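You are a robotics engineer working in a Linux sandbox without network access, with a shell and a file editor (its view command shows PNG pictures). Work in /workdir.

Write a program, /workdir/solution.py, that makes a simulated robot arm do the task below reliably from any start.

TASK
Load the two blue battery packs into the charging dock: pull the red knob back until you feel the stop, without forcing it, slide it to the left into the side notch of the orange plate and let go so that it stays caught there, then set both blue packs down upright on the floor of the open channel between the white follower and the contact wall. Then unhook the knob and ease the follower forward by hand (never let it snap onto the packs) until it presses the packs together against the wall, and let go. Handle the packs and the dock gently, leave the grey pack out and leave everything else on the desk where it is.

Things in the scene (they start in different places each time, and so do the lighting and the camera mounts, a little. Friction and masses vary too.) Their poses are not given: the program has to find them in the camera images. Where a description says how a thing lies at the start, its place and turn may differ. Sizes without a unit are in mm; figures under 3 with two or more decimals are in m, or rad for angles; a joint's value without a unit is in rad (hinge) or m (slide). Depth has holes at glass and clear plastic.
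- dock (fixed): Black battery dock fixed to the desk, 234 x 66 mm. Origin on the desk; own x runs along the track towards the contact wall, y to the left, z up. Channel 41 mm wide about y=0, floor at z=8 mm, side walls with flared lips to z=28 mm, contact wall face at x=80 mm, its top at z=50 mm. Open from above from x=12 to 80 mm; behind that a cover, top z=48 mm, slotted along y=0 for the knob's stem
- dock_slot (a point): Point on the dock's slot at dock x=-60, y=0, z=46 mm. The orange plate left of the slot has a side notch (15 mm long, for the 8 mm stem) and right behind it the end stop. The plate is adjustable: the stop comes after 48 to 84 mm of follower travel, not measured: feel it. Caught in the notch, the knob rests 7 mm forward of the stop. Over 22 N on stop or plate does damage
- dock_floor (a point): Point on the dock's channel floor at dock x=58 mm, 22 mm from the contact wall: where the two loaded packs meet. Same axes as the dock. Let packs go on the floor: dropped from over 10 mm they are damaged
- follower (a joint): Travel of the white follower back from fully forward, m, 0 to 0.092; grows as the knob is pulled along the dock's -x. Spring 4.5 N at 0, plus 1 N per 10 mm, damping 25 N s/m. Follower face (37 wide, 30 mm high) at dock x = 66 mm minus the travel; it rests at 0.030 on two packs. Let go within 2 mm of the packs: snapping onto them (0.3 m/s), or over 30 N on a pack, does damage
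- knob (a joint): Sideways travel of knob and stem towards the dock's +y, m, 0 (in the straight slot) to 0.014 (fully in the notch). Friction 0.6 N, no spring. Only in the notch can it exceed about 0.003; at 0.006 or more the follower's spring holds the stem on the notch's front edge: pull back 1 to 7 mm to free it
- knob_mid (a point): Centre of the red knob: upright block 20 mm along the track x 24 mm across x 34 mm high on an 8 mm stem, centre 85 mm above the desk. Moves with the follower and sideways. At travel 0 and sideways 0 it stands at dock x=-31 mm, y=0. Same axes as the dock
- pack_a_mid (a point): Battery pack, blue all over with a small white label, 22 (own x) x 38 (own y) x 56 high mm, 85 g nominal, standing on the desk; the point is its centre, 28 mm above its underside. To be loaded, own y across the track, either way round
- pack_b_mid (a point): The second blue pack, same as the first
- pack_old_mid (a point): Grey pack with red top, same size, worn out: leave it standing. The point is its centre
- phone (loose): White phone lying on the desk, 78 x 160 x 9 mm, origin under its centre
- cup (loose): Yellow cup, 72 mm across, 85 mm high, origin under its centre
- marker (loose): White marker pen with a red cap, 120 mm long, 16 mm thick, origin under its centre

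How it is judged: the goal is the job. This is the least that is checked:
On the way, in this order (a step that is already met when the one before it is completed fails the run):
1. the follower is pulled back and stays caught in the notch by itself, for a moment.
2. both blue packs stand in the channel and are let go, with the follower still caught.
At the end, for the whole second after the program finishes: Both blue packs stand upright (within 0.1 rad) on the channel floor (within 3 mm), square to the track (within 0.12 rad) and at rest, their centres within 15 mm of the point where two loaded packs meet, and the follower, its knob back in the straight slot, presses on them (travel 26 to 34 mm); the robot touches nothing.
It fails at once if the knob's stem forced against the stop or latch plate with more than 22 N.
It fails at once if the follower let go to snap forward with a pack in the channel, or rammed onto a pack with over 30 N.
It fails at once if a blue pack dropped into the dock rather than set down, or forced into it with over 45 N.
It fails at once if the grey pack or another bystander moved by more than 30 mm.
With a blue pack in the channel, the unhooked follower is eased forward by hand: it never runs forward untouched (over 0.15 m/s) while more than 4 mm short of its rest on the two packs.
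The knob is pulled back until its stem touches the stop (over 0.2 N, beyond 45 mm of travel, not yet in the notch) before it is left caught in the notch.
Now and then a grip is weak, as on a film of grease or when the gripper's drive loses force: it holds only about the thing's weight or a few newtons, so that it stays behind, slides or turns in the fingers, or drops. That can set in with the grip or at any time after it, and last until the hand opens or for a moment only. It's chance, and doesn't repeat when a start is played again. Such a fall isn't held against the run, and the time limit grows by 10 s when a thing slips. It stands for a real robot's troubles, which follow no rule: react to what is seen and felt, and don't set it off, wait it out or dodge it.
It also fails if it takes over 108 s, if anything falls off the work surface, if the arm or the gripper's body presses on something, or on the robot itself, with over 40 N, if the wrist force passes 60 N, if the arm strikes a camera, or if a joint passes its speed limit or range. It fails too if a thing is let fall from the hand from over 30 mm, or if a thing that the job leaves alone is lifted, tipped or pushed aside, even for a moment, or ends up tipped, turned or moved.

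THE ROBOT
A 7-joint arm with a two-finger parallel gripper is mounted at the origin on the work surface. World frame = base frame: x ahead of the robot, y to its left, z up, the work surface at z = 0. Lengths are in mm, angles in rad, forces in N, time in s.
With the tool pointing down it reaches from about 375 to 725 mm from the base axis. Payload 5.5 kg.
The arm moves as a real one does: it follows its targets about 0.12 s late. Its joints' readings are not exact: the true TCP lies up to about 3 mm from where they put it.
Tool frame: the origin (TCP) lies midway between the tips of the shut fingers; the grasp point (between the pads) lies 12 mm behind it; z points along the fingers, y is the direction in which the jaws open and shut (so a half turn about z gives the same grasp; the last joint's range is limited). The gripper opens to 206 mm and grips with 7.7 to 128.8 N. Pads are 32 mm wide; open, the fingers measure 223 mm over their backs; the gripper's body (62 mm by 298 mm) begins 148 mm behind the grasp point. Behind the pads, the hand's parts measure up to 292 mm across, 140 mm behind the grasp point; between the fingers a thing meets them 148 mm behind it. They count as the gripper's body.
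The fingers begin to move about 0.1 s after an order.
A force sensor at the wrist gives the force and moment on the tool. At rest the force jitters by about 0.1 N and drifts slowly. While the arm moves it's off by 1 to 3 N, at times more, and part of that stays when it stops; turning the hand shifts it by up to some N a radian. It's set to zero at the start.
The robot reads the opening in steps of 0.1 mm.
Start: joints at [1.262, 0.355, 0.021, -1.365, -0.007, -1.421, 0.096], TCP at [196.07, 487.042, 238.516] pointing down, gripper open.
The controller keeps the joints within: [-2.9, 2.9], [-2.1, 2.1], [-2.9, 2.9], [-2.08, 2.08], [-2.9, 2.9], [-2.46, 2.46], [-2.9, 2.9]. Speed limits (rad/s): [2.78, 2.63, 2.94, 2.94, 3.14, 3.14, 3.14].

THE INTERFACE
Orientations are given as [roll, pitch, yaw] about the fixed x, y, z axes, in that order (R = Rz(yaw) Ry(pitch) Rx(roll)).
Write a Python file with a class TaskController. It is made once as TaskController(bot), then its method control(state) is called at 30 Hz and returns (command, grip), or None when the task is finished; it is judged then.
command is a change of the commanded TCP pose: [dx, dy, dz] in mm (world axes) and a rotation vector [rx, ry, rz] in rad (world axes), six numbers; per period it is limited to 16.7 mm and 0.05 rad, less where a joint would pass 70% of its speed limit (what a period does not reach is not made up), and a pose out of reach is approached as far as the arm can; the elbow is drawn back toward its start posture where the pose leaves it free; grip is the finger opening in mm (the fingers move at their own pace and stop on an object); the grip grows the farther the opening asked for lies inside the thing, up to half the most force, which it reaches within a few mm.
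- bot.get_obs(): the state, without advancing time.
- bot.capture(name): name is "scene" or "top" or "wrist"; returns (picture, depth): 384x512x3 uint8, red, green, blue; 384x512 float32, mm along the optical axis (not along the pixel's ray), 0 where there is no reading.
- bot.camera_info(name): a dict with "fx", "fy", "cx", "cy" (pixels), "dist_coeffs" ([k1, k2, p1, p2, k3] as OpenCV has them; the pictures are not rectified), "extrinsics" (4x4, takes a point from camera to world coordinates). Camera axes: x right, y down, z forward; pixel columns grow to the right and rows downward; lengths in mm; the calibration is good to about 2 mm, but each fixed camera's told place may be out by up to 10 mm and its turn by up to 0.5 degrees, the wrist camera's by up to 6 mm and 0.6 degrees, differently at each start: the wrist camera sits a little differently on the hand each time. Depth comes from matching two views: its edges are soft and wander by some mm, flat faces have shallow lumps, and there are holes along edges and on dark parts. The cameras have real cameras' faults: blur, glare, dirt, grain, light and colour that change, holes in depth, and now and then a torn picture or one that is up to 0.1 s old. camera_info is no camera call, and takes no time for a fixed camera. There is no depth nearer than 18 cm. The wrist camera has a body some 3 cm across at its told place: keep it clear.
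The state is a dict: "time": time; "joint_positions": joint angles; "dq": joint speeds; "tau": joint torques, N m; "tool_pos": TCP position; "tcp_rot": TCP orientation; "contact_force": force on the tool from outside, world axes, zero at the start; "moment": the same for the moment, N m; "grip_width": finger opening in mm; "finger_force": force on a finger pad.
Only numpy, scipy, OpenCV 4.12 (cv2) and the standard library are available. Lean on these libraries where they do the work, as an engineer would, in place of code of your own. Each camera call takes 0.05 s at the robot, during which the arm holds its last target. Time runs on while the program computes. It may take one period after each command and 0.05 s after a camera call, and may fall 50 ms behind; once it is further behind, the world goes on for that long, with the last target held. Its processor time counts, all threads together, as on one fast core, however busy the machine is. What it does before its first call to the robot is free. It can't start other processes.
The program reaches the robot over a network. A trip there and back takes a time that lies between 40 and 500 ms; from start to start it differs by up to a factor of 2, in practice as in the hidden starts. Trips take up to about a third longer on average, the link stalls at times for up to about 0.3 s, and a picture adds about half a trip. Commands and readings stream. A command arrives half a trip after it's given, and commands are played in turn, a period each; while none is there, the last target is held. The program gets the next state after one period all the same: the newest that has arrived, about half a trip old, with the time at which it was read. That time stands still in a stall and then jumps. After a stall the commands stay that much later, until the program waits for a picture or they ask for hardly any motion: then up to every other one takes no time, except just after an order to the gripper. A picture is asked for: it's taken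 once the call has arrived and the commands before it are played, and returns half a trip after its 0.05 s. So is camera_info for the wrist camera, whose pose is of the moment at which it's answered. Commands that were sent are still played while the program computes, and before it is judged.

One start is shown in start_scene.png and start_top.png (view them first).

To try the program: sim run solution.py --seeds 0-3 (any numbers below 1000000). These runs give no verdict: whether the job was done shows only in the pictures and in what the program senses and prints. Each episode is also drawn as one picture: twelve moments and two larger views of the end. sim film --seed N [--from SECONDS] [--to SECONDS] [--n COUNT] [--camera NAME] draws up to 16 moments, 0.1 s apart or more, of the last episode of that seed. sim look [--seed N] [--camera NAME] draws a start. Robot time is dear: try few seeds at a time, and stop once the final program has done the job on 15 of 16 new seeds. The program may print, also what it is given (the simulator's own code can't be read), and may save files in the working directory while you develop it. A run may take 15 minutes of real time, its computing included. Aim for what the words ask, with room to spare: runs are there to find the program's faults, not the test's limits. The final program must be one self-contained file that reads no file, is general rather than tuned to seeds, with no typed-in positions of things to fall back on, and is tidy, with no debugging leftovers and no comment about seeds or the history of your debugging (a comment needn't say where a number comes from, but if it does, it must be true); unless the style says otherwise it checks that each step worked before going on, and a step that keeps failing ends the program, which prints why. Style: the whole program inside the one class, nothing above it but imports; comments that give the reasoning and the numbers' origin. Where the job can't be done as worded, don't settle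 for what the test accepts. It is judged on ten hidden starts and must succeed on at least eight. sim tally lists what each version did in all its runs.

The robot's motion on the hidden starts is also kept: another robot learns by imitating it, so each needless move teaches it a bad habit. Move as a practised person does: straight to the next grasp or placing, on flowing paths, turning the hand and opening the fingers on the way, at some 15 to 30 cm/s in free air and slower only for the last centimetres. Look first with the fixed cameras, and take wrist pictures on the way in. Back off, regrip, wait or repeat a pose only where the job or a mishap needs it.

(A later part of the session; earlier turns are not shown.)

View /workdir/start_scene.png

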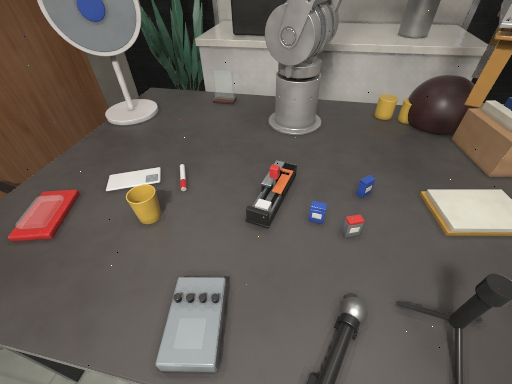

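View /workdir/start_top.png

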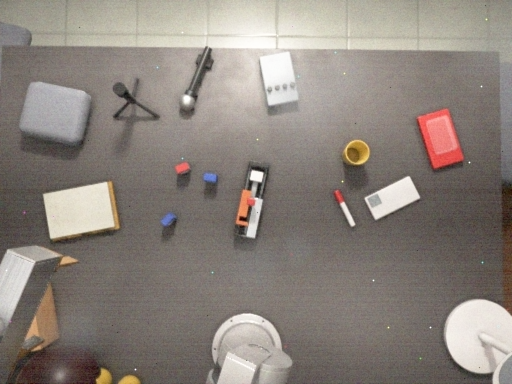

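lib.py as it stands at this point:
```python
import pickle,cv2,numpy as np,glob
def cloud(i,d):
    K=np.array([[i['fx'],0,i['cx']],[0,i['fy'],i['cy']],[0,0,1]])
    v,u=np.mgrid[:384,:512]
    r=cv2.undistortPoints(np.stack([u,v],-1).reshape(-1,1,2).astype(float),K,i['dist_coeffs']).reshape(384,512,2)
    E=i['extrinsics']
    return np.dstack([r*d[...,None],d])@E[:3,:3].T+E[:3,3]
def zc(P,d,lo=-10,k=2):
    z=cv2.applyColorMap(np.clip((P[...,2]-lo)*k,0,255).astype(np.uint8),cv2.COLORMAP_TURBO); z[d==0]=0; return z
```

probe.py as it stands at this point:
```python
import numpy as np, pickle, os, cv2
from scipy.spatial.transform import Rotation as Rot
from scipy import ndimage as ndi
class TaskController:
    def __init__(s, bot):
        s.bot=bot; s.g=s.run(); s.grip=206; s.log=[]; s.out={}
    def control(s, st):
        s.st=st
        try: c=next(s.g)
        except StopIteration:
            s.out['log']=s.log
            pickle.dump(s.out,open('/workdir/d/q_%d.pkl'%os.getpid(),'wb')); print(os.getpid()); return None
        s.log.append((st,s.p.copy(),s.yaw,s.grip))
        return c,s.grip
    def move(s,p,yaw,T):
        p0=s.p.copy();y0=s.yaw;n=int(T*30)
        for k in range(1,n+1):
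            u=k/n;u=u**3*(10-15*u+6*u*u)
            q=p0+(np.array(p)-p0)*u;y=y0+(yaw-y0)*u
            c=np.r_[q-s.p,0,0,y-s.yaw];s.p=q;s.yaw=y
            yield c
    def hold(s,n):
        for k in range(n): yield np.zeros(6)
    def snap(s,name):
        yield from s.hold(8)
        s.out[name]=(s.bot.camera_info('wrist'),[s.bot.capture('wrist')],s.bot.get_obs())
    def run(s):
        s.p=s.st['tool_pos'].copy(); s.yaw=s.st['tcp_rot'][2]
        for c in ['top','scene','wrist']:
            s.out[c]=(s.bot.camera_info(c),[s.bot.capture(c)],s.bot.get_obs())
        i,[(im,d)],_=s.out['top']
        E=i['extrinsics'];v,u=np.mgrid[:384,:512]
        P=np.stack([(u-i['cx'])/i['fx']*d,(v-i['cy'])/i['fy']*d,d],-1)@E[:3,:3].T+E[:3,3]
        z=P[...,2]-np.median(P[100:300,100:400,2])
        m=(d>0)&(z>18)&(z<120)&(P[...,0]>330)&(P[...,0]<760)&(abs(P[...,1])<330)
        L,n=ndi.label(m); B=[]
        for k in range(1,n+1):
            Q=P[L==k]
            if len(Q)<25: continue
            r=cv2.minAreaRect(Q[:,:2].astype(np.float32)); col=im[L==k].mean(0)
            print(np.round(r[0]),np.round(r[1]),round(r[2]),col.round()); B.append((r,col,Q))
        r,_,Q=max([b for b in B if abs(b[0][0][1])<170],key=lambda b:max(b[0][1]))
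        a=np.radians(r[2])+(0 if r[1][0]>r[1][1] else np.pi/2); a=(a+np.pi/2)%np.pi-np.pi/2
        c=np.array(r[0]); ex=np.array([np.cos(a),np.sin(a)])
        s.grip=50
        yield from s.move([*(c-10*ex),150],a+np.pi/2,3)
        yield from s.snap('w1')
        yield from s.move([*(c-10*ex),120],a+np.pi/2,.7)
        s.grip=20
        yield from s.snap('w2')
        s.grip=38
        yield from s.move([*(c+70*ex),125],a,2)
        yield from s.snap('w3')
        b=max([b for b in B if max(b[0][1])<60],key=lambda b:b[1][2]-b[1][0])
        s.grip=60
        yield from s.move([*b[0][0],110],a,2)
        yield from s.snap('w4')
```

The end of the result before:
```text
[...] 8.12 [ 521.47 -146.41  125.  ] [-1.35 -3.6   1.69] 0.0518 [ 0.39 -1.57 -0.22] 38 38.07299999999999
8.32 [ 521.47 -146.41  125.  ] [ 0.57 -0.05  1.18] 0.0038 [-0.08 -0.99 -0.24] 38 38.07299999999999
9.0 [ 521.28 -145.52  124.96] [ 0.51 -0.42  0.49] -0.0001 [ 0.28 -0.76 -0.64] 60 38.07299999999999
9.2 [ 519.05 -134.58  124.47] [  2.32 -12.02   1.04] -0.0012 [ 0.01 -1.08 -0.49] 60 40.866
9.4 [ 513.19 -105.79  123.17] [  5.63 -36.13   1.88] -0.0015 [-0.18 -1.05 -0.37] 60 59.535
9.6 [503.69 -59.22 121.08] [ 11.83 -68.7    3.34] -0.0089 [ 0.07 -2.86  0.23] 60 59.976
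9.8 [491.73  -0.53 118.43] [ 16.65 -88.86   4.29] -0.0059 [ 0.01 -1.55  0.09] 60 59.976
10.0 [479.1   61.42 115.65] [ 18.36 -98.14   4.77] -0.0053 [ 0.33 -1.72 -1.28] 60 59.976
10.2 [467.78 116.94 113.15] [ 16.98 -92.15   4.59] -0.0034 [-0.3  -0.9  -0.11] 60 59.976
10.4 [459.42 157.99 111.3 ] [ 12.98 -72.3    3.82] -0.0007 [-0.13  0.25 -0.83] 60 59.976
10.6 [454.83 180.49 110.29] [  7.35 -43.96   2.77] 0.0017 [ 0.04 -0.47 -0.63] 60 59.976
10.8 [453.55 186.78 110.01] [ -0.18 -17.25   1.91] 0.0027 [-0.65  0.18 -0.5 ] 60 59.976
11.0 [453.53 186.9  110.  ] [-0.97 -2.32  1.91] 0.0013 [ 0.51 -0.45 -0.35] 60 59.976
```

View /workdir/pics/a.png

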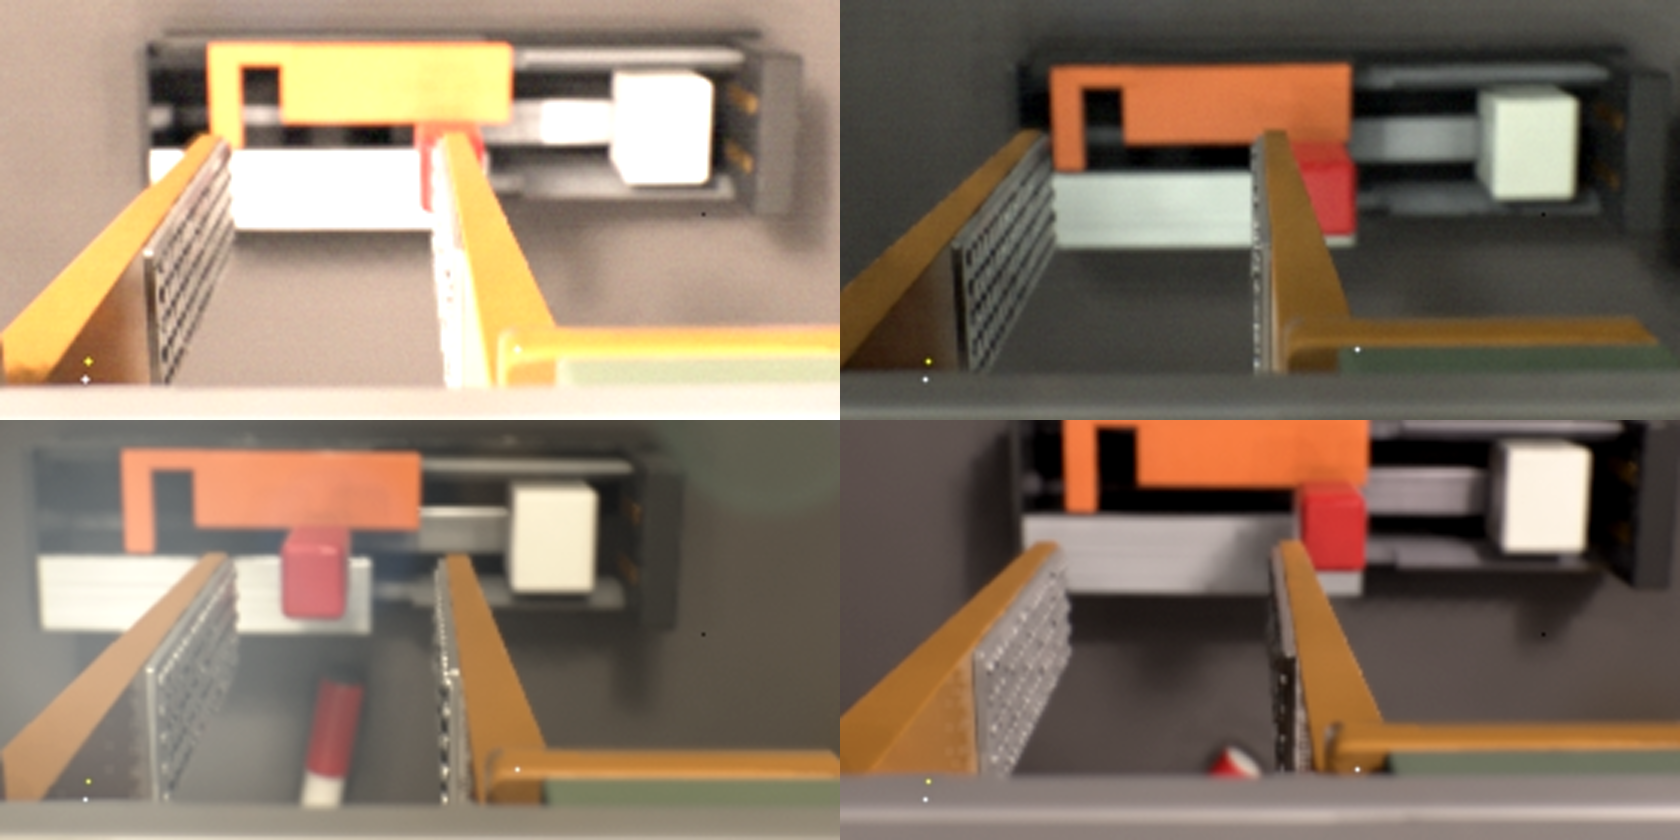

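```bash
cd /workdir; cat > v.py <<'E'
from lib import *
from scipy.spatial.transform import Rotation as Rot
np.set_printoptions(precision=2,suppress=True,linewidth=170)
for s in range(4):
  o=pickle.load(open('d/q%d.pkl'%s,'rb'))
  L=o['log']; ts=np.array([l[0]['time'] for l in L])
  H0=None
  for c in ['wrist','w1','w2','w3','w4']:
    i,caps,st=o[c]; im,d=caps[0]
    k=max(0,np.searchsorted(ts,st['time']-0.01)-1); _,p,y,g=L[k]
    T=np.eye(4);T[:3,:3]=Rot.from_euler('xyz',st['tcp_rot']).as_matrix();T[:3,3]=st['tool_pos']
    if H0 is None: H0=np.linalg.inv(T)@i['extrinsics']
    Tc=i['extrinsics']@np.linalg.inv(H0)
    R=Rot.from_euler('xyz',[np.pi,0,y]).as_matrix()
    print(s,c,'camTCP-cmd',Tc[:3,3]-p,np.degrees(Rot.from_matrix(Tc[:3,:3]@R.T).as_rotvec()),' meas-cmd',st['tool_pos']-p,np.degrees(Rot.from_matrix(T[:3,:3]@R.T).as_rotvec()))
  print(np.diff(ts)[np.abs(np.diff(ts)-1/30)>0.012])
for st,p,y,g in L[88:135]: print(round(st['time'],2),p,st['tool_pos'],st['contact_force'])
E
python3 v.py
```

```text
0 wrist camTCP-cmd [0.   0.01 0.  ] [-0.05  0.02  0.  ]  meas-cmd [0.   0.01 0.  ] [-0.05  0.02  0.  ]
0 w1 camTCP-cmd [ 1.19  1.57 -0.2 ] [0.04 0.04 0.11]  meas-cmd [ 0.88  0.83 -0.01] [0.01 0.03 0.04]
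0 w2 camTCP-cmd [ 0.18  0.71 -0.52] [0.02 0.11 0.05]  meas-cmd [-0.47  1.08 -1.04] [ 0.06  0.18 -0.02]
0 w3 camTCP-cmd [ 2.11  0.57 -0.37] [-0.03 -0.05  0.04]  meas-cmd [0.57 0.62 0.47] [ 0.04 -0.03  0.  ]
0 w4 camTCP-cmd [ 0.57  2.33 -0.59] [-0.02  0.04  0.16]  meas-cmd [-0.29  0.44 -0.99] [-0.02  0.15  0.01]
[0.75 0.38 0.37 0.38]
1 wrist camTCP-cmd [0.   0.01 0.  ] [-0.05  0.02 -0.  ]  meas-cmd [0.   0.01 0.  ] [-0.05  0.02 -0.  ]
1 w1 camTCP-cmd [ 0.95  1.06 -0.07] [0.   0.01 0.14]  meas-cmd [ 1.25  0.58 -0.49] [0.01 0.04 0.06]
1 w2 camTCP-cmd [ 0.22  0.32 -0.44] [0.01 0.08 0.  ]  meas-cmd [-0.46  0.48 -1.3 ] [0.03 0.18 0.  ]
1 w3 camTCP-cmd [ 2.05  0.59 -0.68] [-0.02 -0.06  0.05]  meas-cmd [ 0.11  0.54 -0.53] [ 0.05  0.06 -0.  ]
1 w4 camTCP-cmd [-0.57  1.5   1.27] [ 0.04 -0.06  0.14]  meas-cmd [-0.22  1.37  0.61] [ 0.02 -0.02  0.11]
[0.74 0.36 0.36 0.36]
2 wrist camTCP-cmd [-0.  0. -0.] [-0.05  0.02 -0.  ]  meas-cmd [-0.  0. -0.] [-0.05  0.02 -0.  ]
2 w1 camTCP-cmd [ 1.54  0.75 -0.45] [-0.02  0.05  0.13]  meas-cmd [0.43 0.65 0.25] [0.02 0.02 0.04]
2 w2 camTCP-cmd [-0.    0.23 -1.01] [0.01 0.17 0.01]  meas-cmd [-0.11  0.5  -0.18] [0.03 0.07 0.  ]
2 w3 camTCP-cmd [ 1.99 -0.07 -0.31] [-0.05 -0.04  0.04]  meas-cmd [0.18 0.54 0.44] [ 0.05 -0.   -0.01]
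2 w4 camTCP-cmd [0.56 2.42 0.17] [ 0.02 -0.08  0.19]  meas-cmd [ 0.98  0.96 -0.06] [-0.   -0.02  0.03]
[1.1  0.55 0.55 0.55]
3 wrist camTCP-cmd [-0.01  0.01 -0.  ] [-0.05  0.02  0.  ]  meas-cmd [-0.01  0.01 -0.  ] [-0.05  0.02  0.  ]
3 w1 camTCP-cmd [ 1.55  0.8  -0.33] [-0.02  0.02  0.14]  meas-cmd [0.65 0.58 0.13] [0.01 0.01 0.04]
3 w2 camTCP-cmd [ 0.01  0.23 -0.88] [-0.    0.16  0.01]  meas-cmd [-0.22  0.5  -0.37] [0.02 0.1  0.01]
3 w3 camTCP-cmd [ 2.11  0.18 -0.32] [-0.04 -0.05  0.05]  meas-cmd [0.33 0.48 0.44] [ 0.04 -0.01 -0.01]
3 w4 camTCP-cmd [-0.21  1.96  0.56] [ 0.   -0.02  0.19]  meas-cmd [0.85 1.11 0.38] [ 0.02 -0.04  0.04]
[1.01 0.51 0.5  0.52]
3.91 [ 441.59 -150.98  150.  ] [ 435.44 -145.97  153.16] [-0.38 -0.53 -0.29]
3.94 [ 441.6  -150.98  150.  ] [ 436.86 -147.45  152.76] [-0.54 -0.54 -0.08]
3.98 [ 441.6  -150.98  150.  ] [ 438.33 -148.37  152.37] [-0.37 -0.87 -0.03]
4.01 [ 441.6  -150.98  150.  ] [ 439.61 -148.79  151.99] [ 0.3  -0.94 -0.26]
4.04 [ 441.6  -150.98  150.  ] [ 440.53 -148.89  151.64] [ 0.23 -0.29 -0.44]
4.08 [ 441.6  -150.98  150.  ] [ 441.15 -149.09  151.35] [-0.5  -0.06 -0.28]
4.11 [ 441.6  -150.98  150.  ] [ 441.55 -149.38  151.13] [-0.24 -0.24 -0.03]
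4.14 [ 441.6  -150.98  150.  ] [ 441.79 -149.62  150.94] [-0.14 -0.33 -0.32]
4.17 [ 441.6  -150.98  150.  ] [ 441.91 -149.75  150.77] [-0.43 -0.08 -0.18]
4.21 [ 441.6  -150.98  150.  ] [ 442.02 -149.8   150.6 ] [-0.36  0.04 -0.07]
4.24 [ 441.6  -150.98  149.97] [ 442.17 -149.81  150.44] [-0.36  0.12 -0.3 ]
4.75 [ 441.6  -150.98  149.78] [ 442.22 -150.41  150.18] [-0.65  0.08 -0.14]
4.78 [ 441.6  -150.98  149.3 ] [ 442.2  -150.4   150.23] [-0.66  0.01 -0.23]
4.82 [ 441.6  -150.98  148.47] [ 442.21 -150.41  150.29] [-0.84  0.34 -0.08]
4.85 [ 441.6  -150.98  147.26] [ 442.21 -150.42  150.32] [-0.84  0.34 -0.31]
4.88 [ 441.6  -150.98  145.66] [ 442.21 -150.43  150.35] [-0.84  0.16 -0.04]
4.92 [ 441.6  -150.98  143.7 ] [ 442.19 -150.42  150.36] [-0.86  0.25 -0.21]
4.95 [ 441.6  -150.98  141.45] [ 442.15 -150.45  150.37] [-0.9   0.51 -0.08]
4.98 [ 441.6  -150.98  138.96] [ 442.   -150.63  150.4 ] [-0.96  0.39 -0.51]
5.02 [ 441.6  -150.98  136.34] [ 441.76 -150.89  150.4 ] [-0.54  0.04 -0.29]
5.05 [ 441.6  -150.98  133.66] [ 441.45 -151.03  150.31] [-0.24 -0.21 -0.2 ]
5.08 [ 441.6  -150.98  131.04] [ 441.   -150.97  150.03] [ 0.14 -0.55  0.31]
5.12 [ 441.6  -150.98  128.55] [ 440.31 -150.65  149.48] [ 0.45 -0.48  0.42]
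5.15 [ 441.6  -150.98  126.3 ] [ 439.62 -150.21  148.57] [-1.04  0.21 -0.12]
5.18 [ 441.6  -150.98  124.34] [ 439.69 -149.98  147.4 ] [-0.89  0.19 -0.15]
5.22 [ 441.6  -150.98  122.74] [ 440.31 -149.94  146.  ] [-0.5  -0.13 -0.27]
5.25 [ 441.6  -150.98  121.53] [ 441.03 -150.    144.41] [-0.02 -0.19  0.  ]
5.28 [ 441.6  -150.98  120.7 ] [ 441.57 -150.09  142.63] [ 0.06  0.01 -0.17]
5.32 [ 441.6  -150.98  120.22] [ 441.83 -150.17  140.5 ] [ 0.19 -0.45  0.88]
5.35 [ 441.6  -150.98  120.03] [ 441.85 -150.25  138.03] [0.15 0.02 0.15]
5.38 [ 441.6  -150.98  120.  ] [ 441.68 -150.31  135.28] [ 0.19 -0.31  0.21]
5.42 [ 441.6  -150.98  120.  ] [ 441.4  -150.34  132.39] [-0.33 -0.04 -0.26]
5.45 [ 441.6  -150.98  120.  ] [ 441.05 -150.31  129.54] [ 0.11 -0.24 -0.27]
5.48 [ 441.6  -150.98  120.  ] [ 440.72 -150.23  126.86] [-0.51 -0.24 -0.83]
5.52 [ 441.6  -150.98  120.  ] [ 440.41 -150.19  124.54] [-0.42  0.29 -1.54]
5.55 [ 441.6  -150.98  120.  ] [ 440.18 -150.22  122.66] [ 0.01 -0.14 -1.61]
5.58 [ 441.6  -150.98  120.  ] [ 440.08 -150.26  121.28] [-0.23  0.13 -1.33]
5.62 [ 441.6  -150.98  120.  ] [ 440.13 -150.29  120.41] [-0.17  0.02 -1.47]
5.65 [ 441.6  -150.98  120.  ] [ 440.35 -150.34  119.99] [-0.09  0.15 -1.03]
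5.68 [ 441.6  -150.98  120.  ] [ 440.65 -150.43  119.81] [-0.45  0.08 -0.61]
6.18 [ 441.62 -150.98  120.  ] [ 441.47 -150.49  119.8 ] [-0.06  0.21 -0.12]
6.22 [ 441.69 -150.98  120.01] [ 441.53 -150.51  119.93] [-0.51  0.16 -0.01]
6.25 [ 441.81 -150.97  120.01] [ 441.58 -150.5   120.03] [-0.43  0.07  0.01]
6.28 [ 442.   -150.96  120.03] [ 441.62 -150.51  120.1 ] [-0.09  0.19 -0.19]
6.32 [ 442.28 -150.95  120.04] [ 441.64 -150.51  120.15] [-0.23  0.24 -0.17]
6.35 [ 442.65 -150.92  120.07] [ 441.66 -150.51  120.18] [-0.2   0.39 -0.34]
6.38 [ 443.13 -150.9   120.1 ] [ 441.68 -150.52  120.22] [-0.13  0.17 -0.25]
```

```bash
cd /workdir; python3 - <<'E'
s=open('probe.py').read()
s=s.replace("L,n=ndi.label(m); B=[]","L,n=ndi.label(ndi.binary_dilation(m,iterations=2)); L*=m; B=[]")
s=s.replace("if abs(b[0][0][1])<170]","if abs(b[0][0][1])<220 and b[0][0][0]<640 and min(b[0][1])<100]")
i=s.index("        s.grip=50")
s=s[:i]+'''        ey=np.array([-ex[1],ex[0]])
        yield from s.move([*(c+15*ey),150],a+np.pi/2,3)
        yield from s.hold(8)
        for k in range(3):
            st0=s.bot.get_obs(); i=s.bot.camera_info('wrist'); st1=s.bot.get_obs()
            print(st0['time'],st0['tool_pos']-s.p,st1['time'],st1['tool_pos']-s.p,i['extrinsics'][:3,3]-s.p)
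        yield from s.snap('w1')
        yield from s.move([*(c+60*ex),130],a,2)
        yield from s.snap('w3')
        for k in range(3):
            st0=s.bot.get_obs(); i=s.bot.camera_info('wrist'); st1=s.bot.get_obs()
            print(st0['time'],st0['tool_pos']-s.p,st1['time'],st1['tool_pos']-s.p,i['extrinsics'][:3,3]-s.p)
'''
s=s.replace("print(np.round(r[0]),np.round(r[1]),round(r[2]),col.round()); ","")
open('probe.py','w').write(s)
E
sim run probe.py --seeds 4-7 | tee out.txt; python3 - <<'E'
import re,os
t=open('/workdir/out.txt').read()
for s,p in re.findall(r'seed (\d+): ran.*?\n    (\d+)\n',t,re.S): os.rename('/workdir/d/q_%s.pkl'%p,'/workdir/d/q%s.pkl'%s)
E
```

```text
seed 4: ran (9.43 s)
  peaks (forces smoothed over 0.04 s; joint_speed as a share of its limit): {'wrist_N': 1.22, 'joint_speed': 0.42}
  printed:
    3.9667 [0.14274156 1.06406297 0.16015475] 4.3083 [ 0.98320753  0.7918941  -0.32813303] [ 39.48437794  64.78325558 256.09229894]
    4.3083 [ 0.98320753  0.7918941  -0.32813303] 4.425 [ 0.80848788  0.27157541 -0.42253676] [ 39.4519119   64.40535442 255.93893034]
    4.425 [ 0.80848788  0.27157541 -0.42253676] 4.5333 [ 0.30620304  0.45053437 -0.31594117] [ 38.9982257   64.45585007 256.09038544]
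    7.7333 [-0.82813861  0.67306108 -0.79264895] 7.85 [-0.63582283  0.6270027  -0.08734991] [ 63.95185262 -38.0269998  256.16085042]
    7.85 [-0.63582283  0.6270027  -0.08734991] 7.975 [-0.57861677  0.62061162  0.09593998] [ 63.93672558 -38.03447598 256.35659265]
    7.975 [-0.57861677  0.62061162  0.09593998] 8.0833 [-0.55662104  0.61537576  0.16547934] [ 63.93037386 -38.03810591 256.44091154]
    6323
seed 5: ran (9.5 s)
  peaks (forces smoothed over 0.04 s; joint_speed as a share of its limit): {'wrist_N': 1.24, 'joint_speed': 0.43}
  printed:
    4.0417 [-0.27106006  1.00853862  0.37533063] 4.2417 [ 0.69075965  1.1016189  -0.21932161] [ 28.36620356  70.4615533  256.19724403]
    4.2417 [ 0.69075965  1.1016189  -0.21932161] 4.375 [ 1.11429922  0.72907617 -0.47377701] [ 28.88404307  70.08332031 255.94521072]
    4.375 [ 1.11429922  0.72907617 -0.47377701] 4.5 [ 1.08557494  0.53564462 -0.51249044] [ 28.95509339  69.85482495 255.90449377]
    7.7667 [-0.50189627  0.65134864 -0.47093488] 7.8917 [-0.34042512  0.61551596  0.03556039] [ 69.40270414 -27.26956259 256.31114289]
    7.8917 [-0.34042512  0.61551596  0.03556039] 8.0167 [-0.31421941  0.61038517  0.13577132] [ 69.39343246 -27.27233666 256.4300094 ]
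    8.0167 [-0.31421941  0.61038517  0.13577132] 8.1417 [-0.28589362  0.60811421  0.21482992] [ 69.38643584 -27.27532283 256.5247956 ]
    6324
seed 6: ran (9.15 s)
  peaks (forces smoothed over 0.04 s; joint_speed as a share of its limit): {'wrist_N': 1.27, 'joint_speed': 0.43}
  printed:
    3.9583 [0.51362222 1.09068802 0.14553503] 4.0667 [ 1.08436421  1.02704614 -0.25547572] [ 26.38057688  71.32038716 256.16302435]
    4.0667 [ 1.08436421  1.02704614 -0.25547572] 4.175 [ 1.41205121  0.80513683 -0.66091717] [ 26.87633587  71.0689014  255.74088158]
    4.175 [ 1.41205121  0.80513683 -0.66091717] 4.2917 [ 0.70711314  0.62716566 -0.71489692] [ 26.43982984  70.78811662 255.67598886]
    7.475 [-0.53514381  0.78070838 -0.14471173] 7.5833 [-0.47101831  0.71336822  0.13714292] [ 70.18062103 -24.95303092 256.41394614]
    7.5833 [-0.47101831  0.71336822  0.13714292] 7.6917 [-0.47587893  0.70254624  0.13659545] [ 70.17976856 -24.95786878 256.41451402]
    7.6917 [-0.47587893  0.70254624  0.13659545] 7.8 [-0.47100179  0.69821505  0.13907154] [ 70.17950462 -24.96091517 256.41575159]
    6325
seed 7: ran (9.85 s)
  peaks (forces smoothed over 0.04 s; joint_speed as a share of its limit): {'wrist_N': 1.26, 'joint_speed': 0.43}
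  printed:
    4.1667 [0.2333135  1.03371409 0.3181172 ] 4.325 [ 1.08157384  1.06534654 -0.25205509] [ 32.15573223  69.00510763 256.16570909]
    4.325 [ 1.08157384  1.06534654 -0.25205509] 4.475 [ 1.25819508  0.81666531 -0.74626753] [ 32.5853933   68.68388227 255.65758585]
    4.475 [ 1.25819508  0.81666531 -0.74626753] 4.625 [ 0.40120237  0.64584753 -0.38136116] [ 31.81213236  68.44941581 256.02835191]
    8.025 [-0.38187908  0.7103362   0.13037456] 8.175 [-0.38481419  0.6853221   0.14857004] [ 67.86821668 -30.72631953 256.44431691]
    8.175 [-0.38481419  0.6853221   0.14857004] 8.325 [-0.38575415  0.67022535  0.15258138] [ 67.86789251 -30.73056353 256.44626977]
    8.325 [-0.38575415  0.67022535  0.15258138] 8.475 [-0.38530488  0.66590581  0.15216836] [ 67.86773916 -30.73205778 256.4468647 ]
    6327
seed 4 drawn, picture: /workdir/pics/film_9_4.png
seed 5 drawn, picture: /workdir/pics/film_9_5.png
seed 6 drawn, picture: /workdir/pics/film_9_6.png
seed 7 drawn, picture: /workdir/pics/film_9_7.png
4 run
```

```bash
cd /workdir; cat >> lib.py <<'E'
from scipy.spatial.transform import Rotation as Rot
np.set_printoptions(precision=2,suppress=True,linewidth=170)
def pose(st):
    T=np.eye(4);T[:3,:3]=Rot.from_euler('xyz',st['tcp_rot']).as_matrix();T[:3,3]=st['tool_pos'];return T
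E
cat > v.py <<'E'
from lib import *
rows=[]
for s in range(4,8):
  o=pickle.load(open('d/q%d.pkl'%s,'rb'))
  i,caps,st=o['w1']; im,d=caps[0]
  rows.append(np.hstack([cv2.resize(x[130:290,60:420],None,fx=2.6,fy=2.6,interpolation=cv2.INTER_NEAREST) for x in (im[...,::-1],zc(cloud(i,d),d,-5,3.5))]))
cv2.imwrite('pics/a.png',np.vstack(rows))
E
python3 v.py
```

View /workdir/pics/a.png

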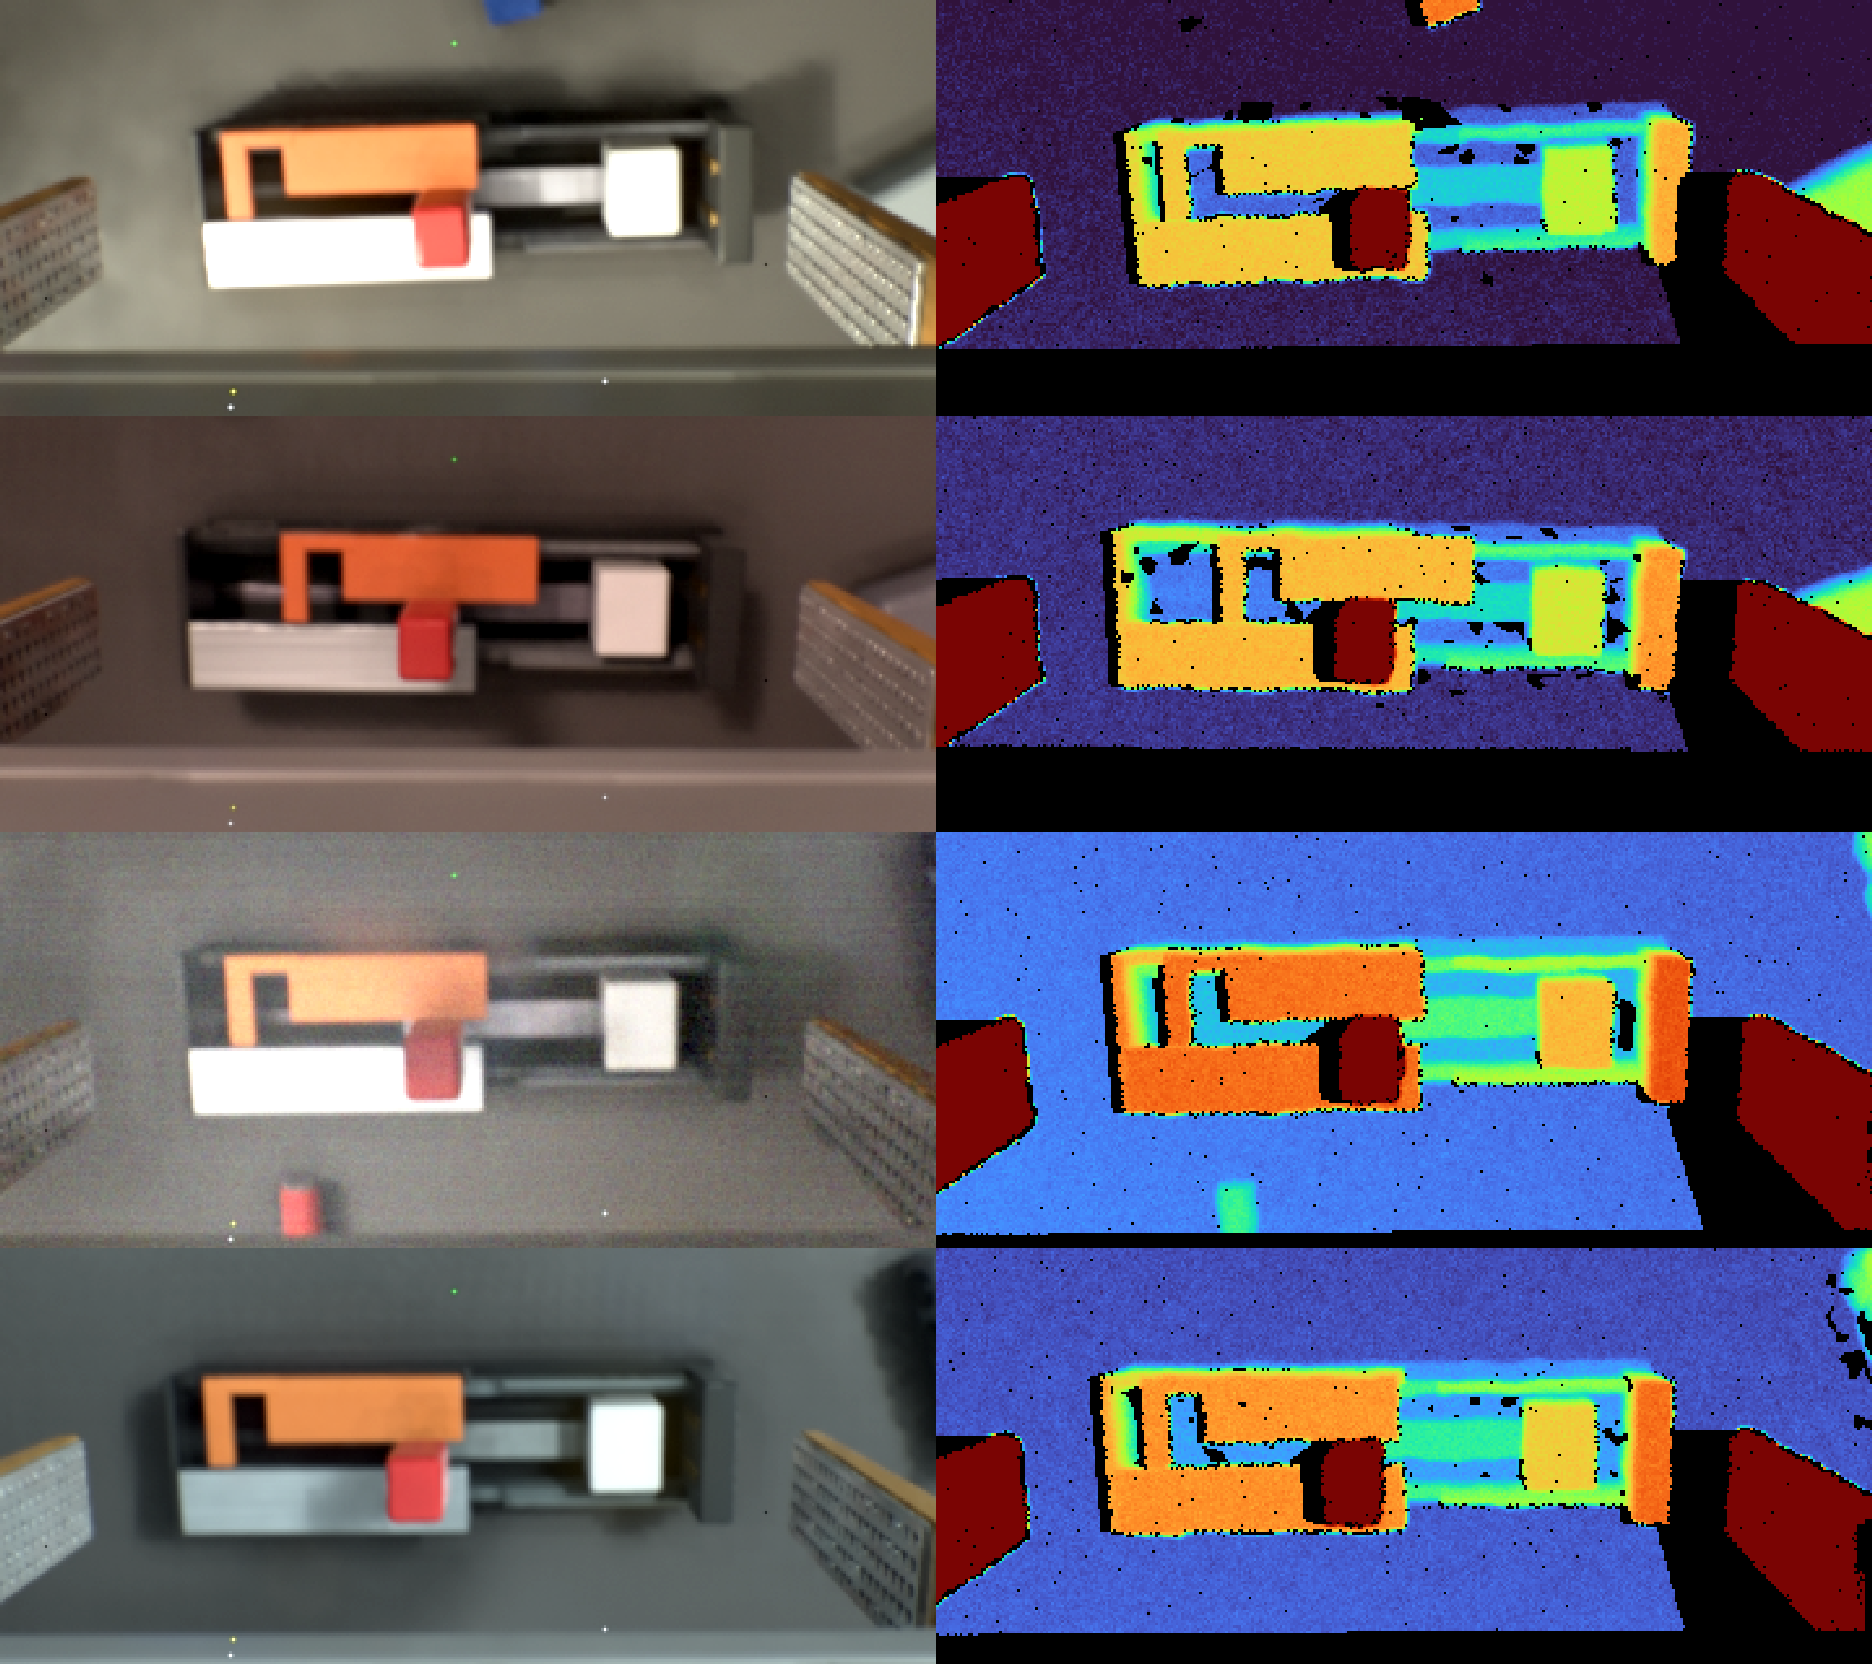

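```bash
cd /workdir; cat > v.py <<'E'
from lib import *
tiles=[]
for s in range(8):
  o=pickle.load(open('d/q%d.pkl'%s,'rb'))
  H=np.linalg.inv(pose(o['wrist'][2]))@o['wrist'][0]['extrinsics']
  for c in ['wrist','w1','w3'][:1 if s<4 else 3]:
    i,caps,st=o[c]; im,d=caps[0]
    Pt=cloud(dict(i,extrinsics=H),d); w=st['grip_width']
    f=(cv2.erode((d>0).astype(np.uint8),np.ones((3,3)))>0)&(Pt[...,2]<12)&(Pt[...,2]>-60)&(abs(Pt[...,0])<30)&(abs(abs(Pt[...,1])-w/2)<25)
    F=Pt[f]; out=[]
    img=np.zeros((400,800,3),np.uint8)
    for sg,col in ((-1,(0,255,0)),(1,(0,128,255))):
        G=F[F[:,1]*sg>0]
        for g in G:
            cv2.circle(img,(int(200+g[0]*5),int(320+g[2]*5)),0,col); cv2.circle(img,(int(550+(g[1]*sg-w/2)*5),int(320+g[2]*5)),0,col)
        K=G[(abs(G[:,0])<7)&(G[:,2]<-10)&(G[:,2]>-35)]
        B=G[(G[:,2]<-12)&(G[:,2]>-25)]
        out+=[np.median(K[:,1])-sg*w/2,np.percentile(B[:,0],97),np.percentile(B[:,0],3),np.percentile(G[abs(G[:,0])<8][:,2],98)]
    cv2.line(img,(200,0),(200,400),(90,90,90));cv2.line(img,(550,0),(550,400),(90,90,90));cv2.line(img,(0,320),(800,320),(90,90,90))
    P=cloud(dict(i,extrinsics=pose(st)@H),d); m=(d>0)&(abs(P[...,2])<14); Q=P[m][::7]
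    for _ in range(4):
        A=np.c_[Q[:,:2]-st['tool_pos'][:2],np.ones(len(Q))];ww=np.linalg.lstsq(A,Q[:,2],rcond=None)[0];r=Q[:,2]-A@ww;Q=Q[abs(r)<2.5*r.std()]
    print(s,c,np.array(out),np.degrees(ww[:2]),round(ww[2],1))
    if c=='w1': tiles.append(img)
cv2.imwrite('pics/a.png',np.vstack([np.hstack(tiles[:2]),np.hstack(tiles[2:])]))
E
python3 v.py
```

View /workdir/pics/a.png

```text
0 wrist [  0.22  11.88 -15.82  -8.     0.67  12.84 -14.42  -8.57] [-0.37 -0.19] 1.9
1 wrist [ -5.18  12.66 -14.35  -8.36  -4.36  13.53 -13.18  -7.68] [-0.06 -0.35] 1.2
2 wrist [  0.17  11.93 -15.16  -4.95   0.5   11.26 -15.58  -6.46] [ 0.34 -0.34] -0.5
3 wrist [ -1.14  15.47 -11.47  -9.84  -0.43  15.44 -10.54  -7.71] [-0.2 -0.3] 3.1
4 wrist [ -1.23  16.19 -11.02  -1.29  -0.55  17.62  -9.55  -3.19] [-0.04 -0.38] -4.7
4 w1 [ -1.27  16.31 -11.2   -2.64  -0.36  17.24 -10.    -2.1 ] [-0.36 -0.46] -4.7
4 w3 [ -1.2   16.28 -11.39  -1.14  -0.28  17.43  -9.73  -3.6 ] [-0.36  0.  ] -4.2
5 wrist [ 0.36 20.71 -6.98 -5.82  1.23 19.8  -6.95 -5.43] [ 0.14 -0.26] -2.4
5 w1 [ 0.3  20.83 -7.09 -4.65  1.37 19.87 -6.67 -3.38] [-0.19 -0.29] -2.3
5 w3 [ 0.38 20.69 -6.74 -5.21  1.34 19.85 -7.31 -5.27] [-0.21 -0.18] -1.7
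6 wrist [  0.67  14.08 -12.71 -10.49   0.99  15.52 -11.83 -10.62] [-0.13 -0.36] 5.0
6 w1 [  0.51  14.83 -12.64 -10.05   0.95  15.53 -12.05 -11.64] [-0.46 -0.45] 4.9
6 w3 [  0.56  14.75 -12.95 -10.71   1.1   15.47 -12.47 -10.25] [-0.44  0.08] 5.4
7 wrist [ -2.59  14.27 -12.98  -7.3   -1.78  15.68 -11.9   -8.86] [ 0.11 -0.62] 1.8
7 w1 [ -2.58  14.09 -12.86  -7.06  -2.02  15.35 -11.83  -9.86] [-0.18 -0.67] 1.7
7 w3 [ -2.5   14.18 -13.24  -7.47  -1.84  15.68 -11.47  -9.24] [-0.58 -0.22] 2.3
```

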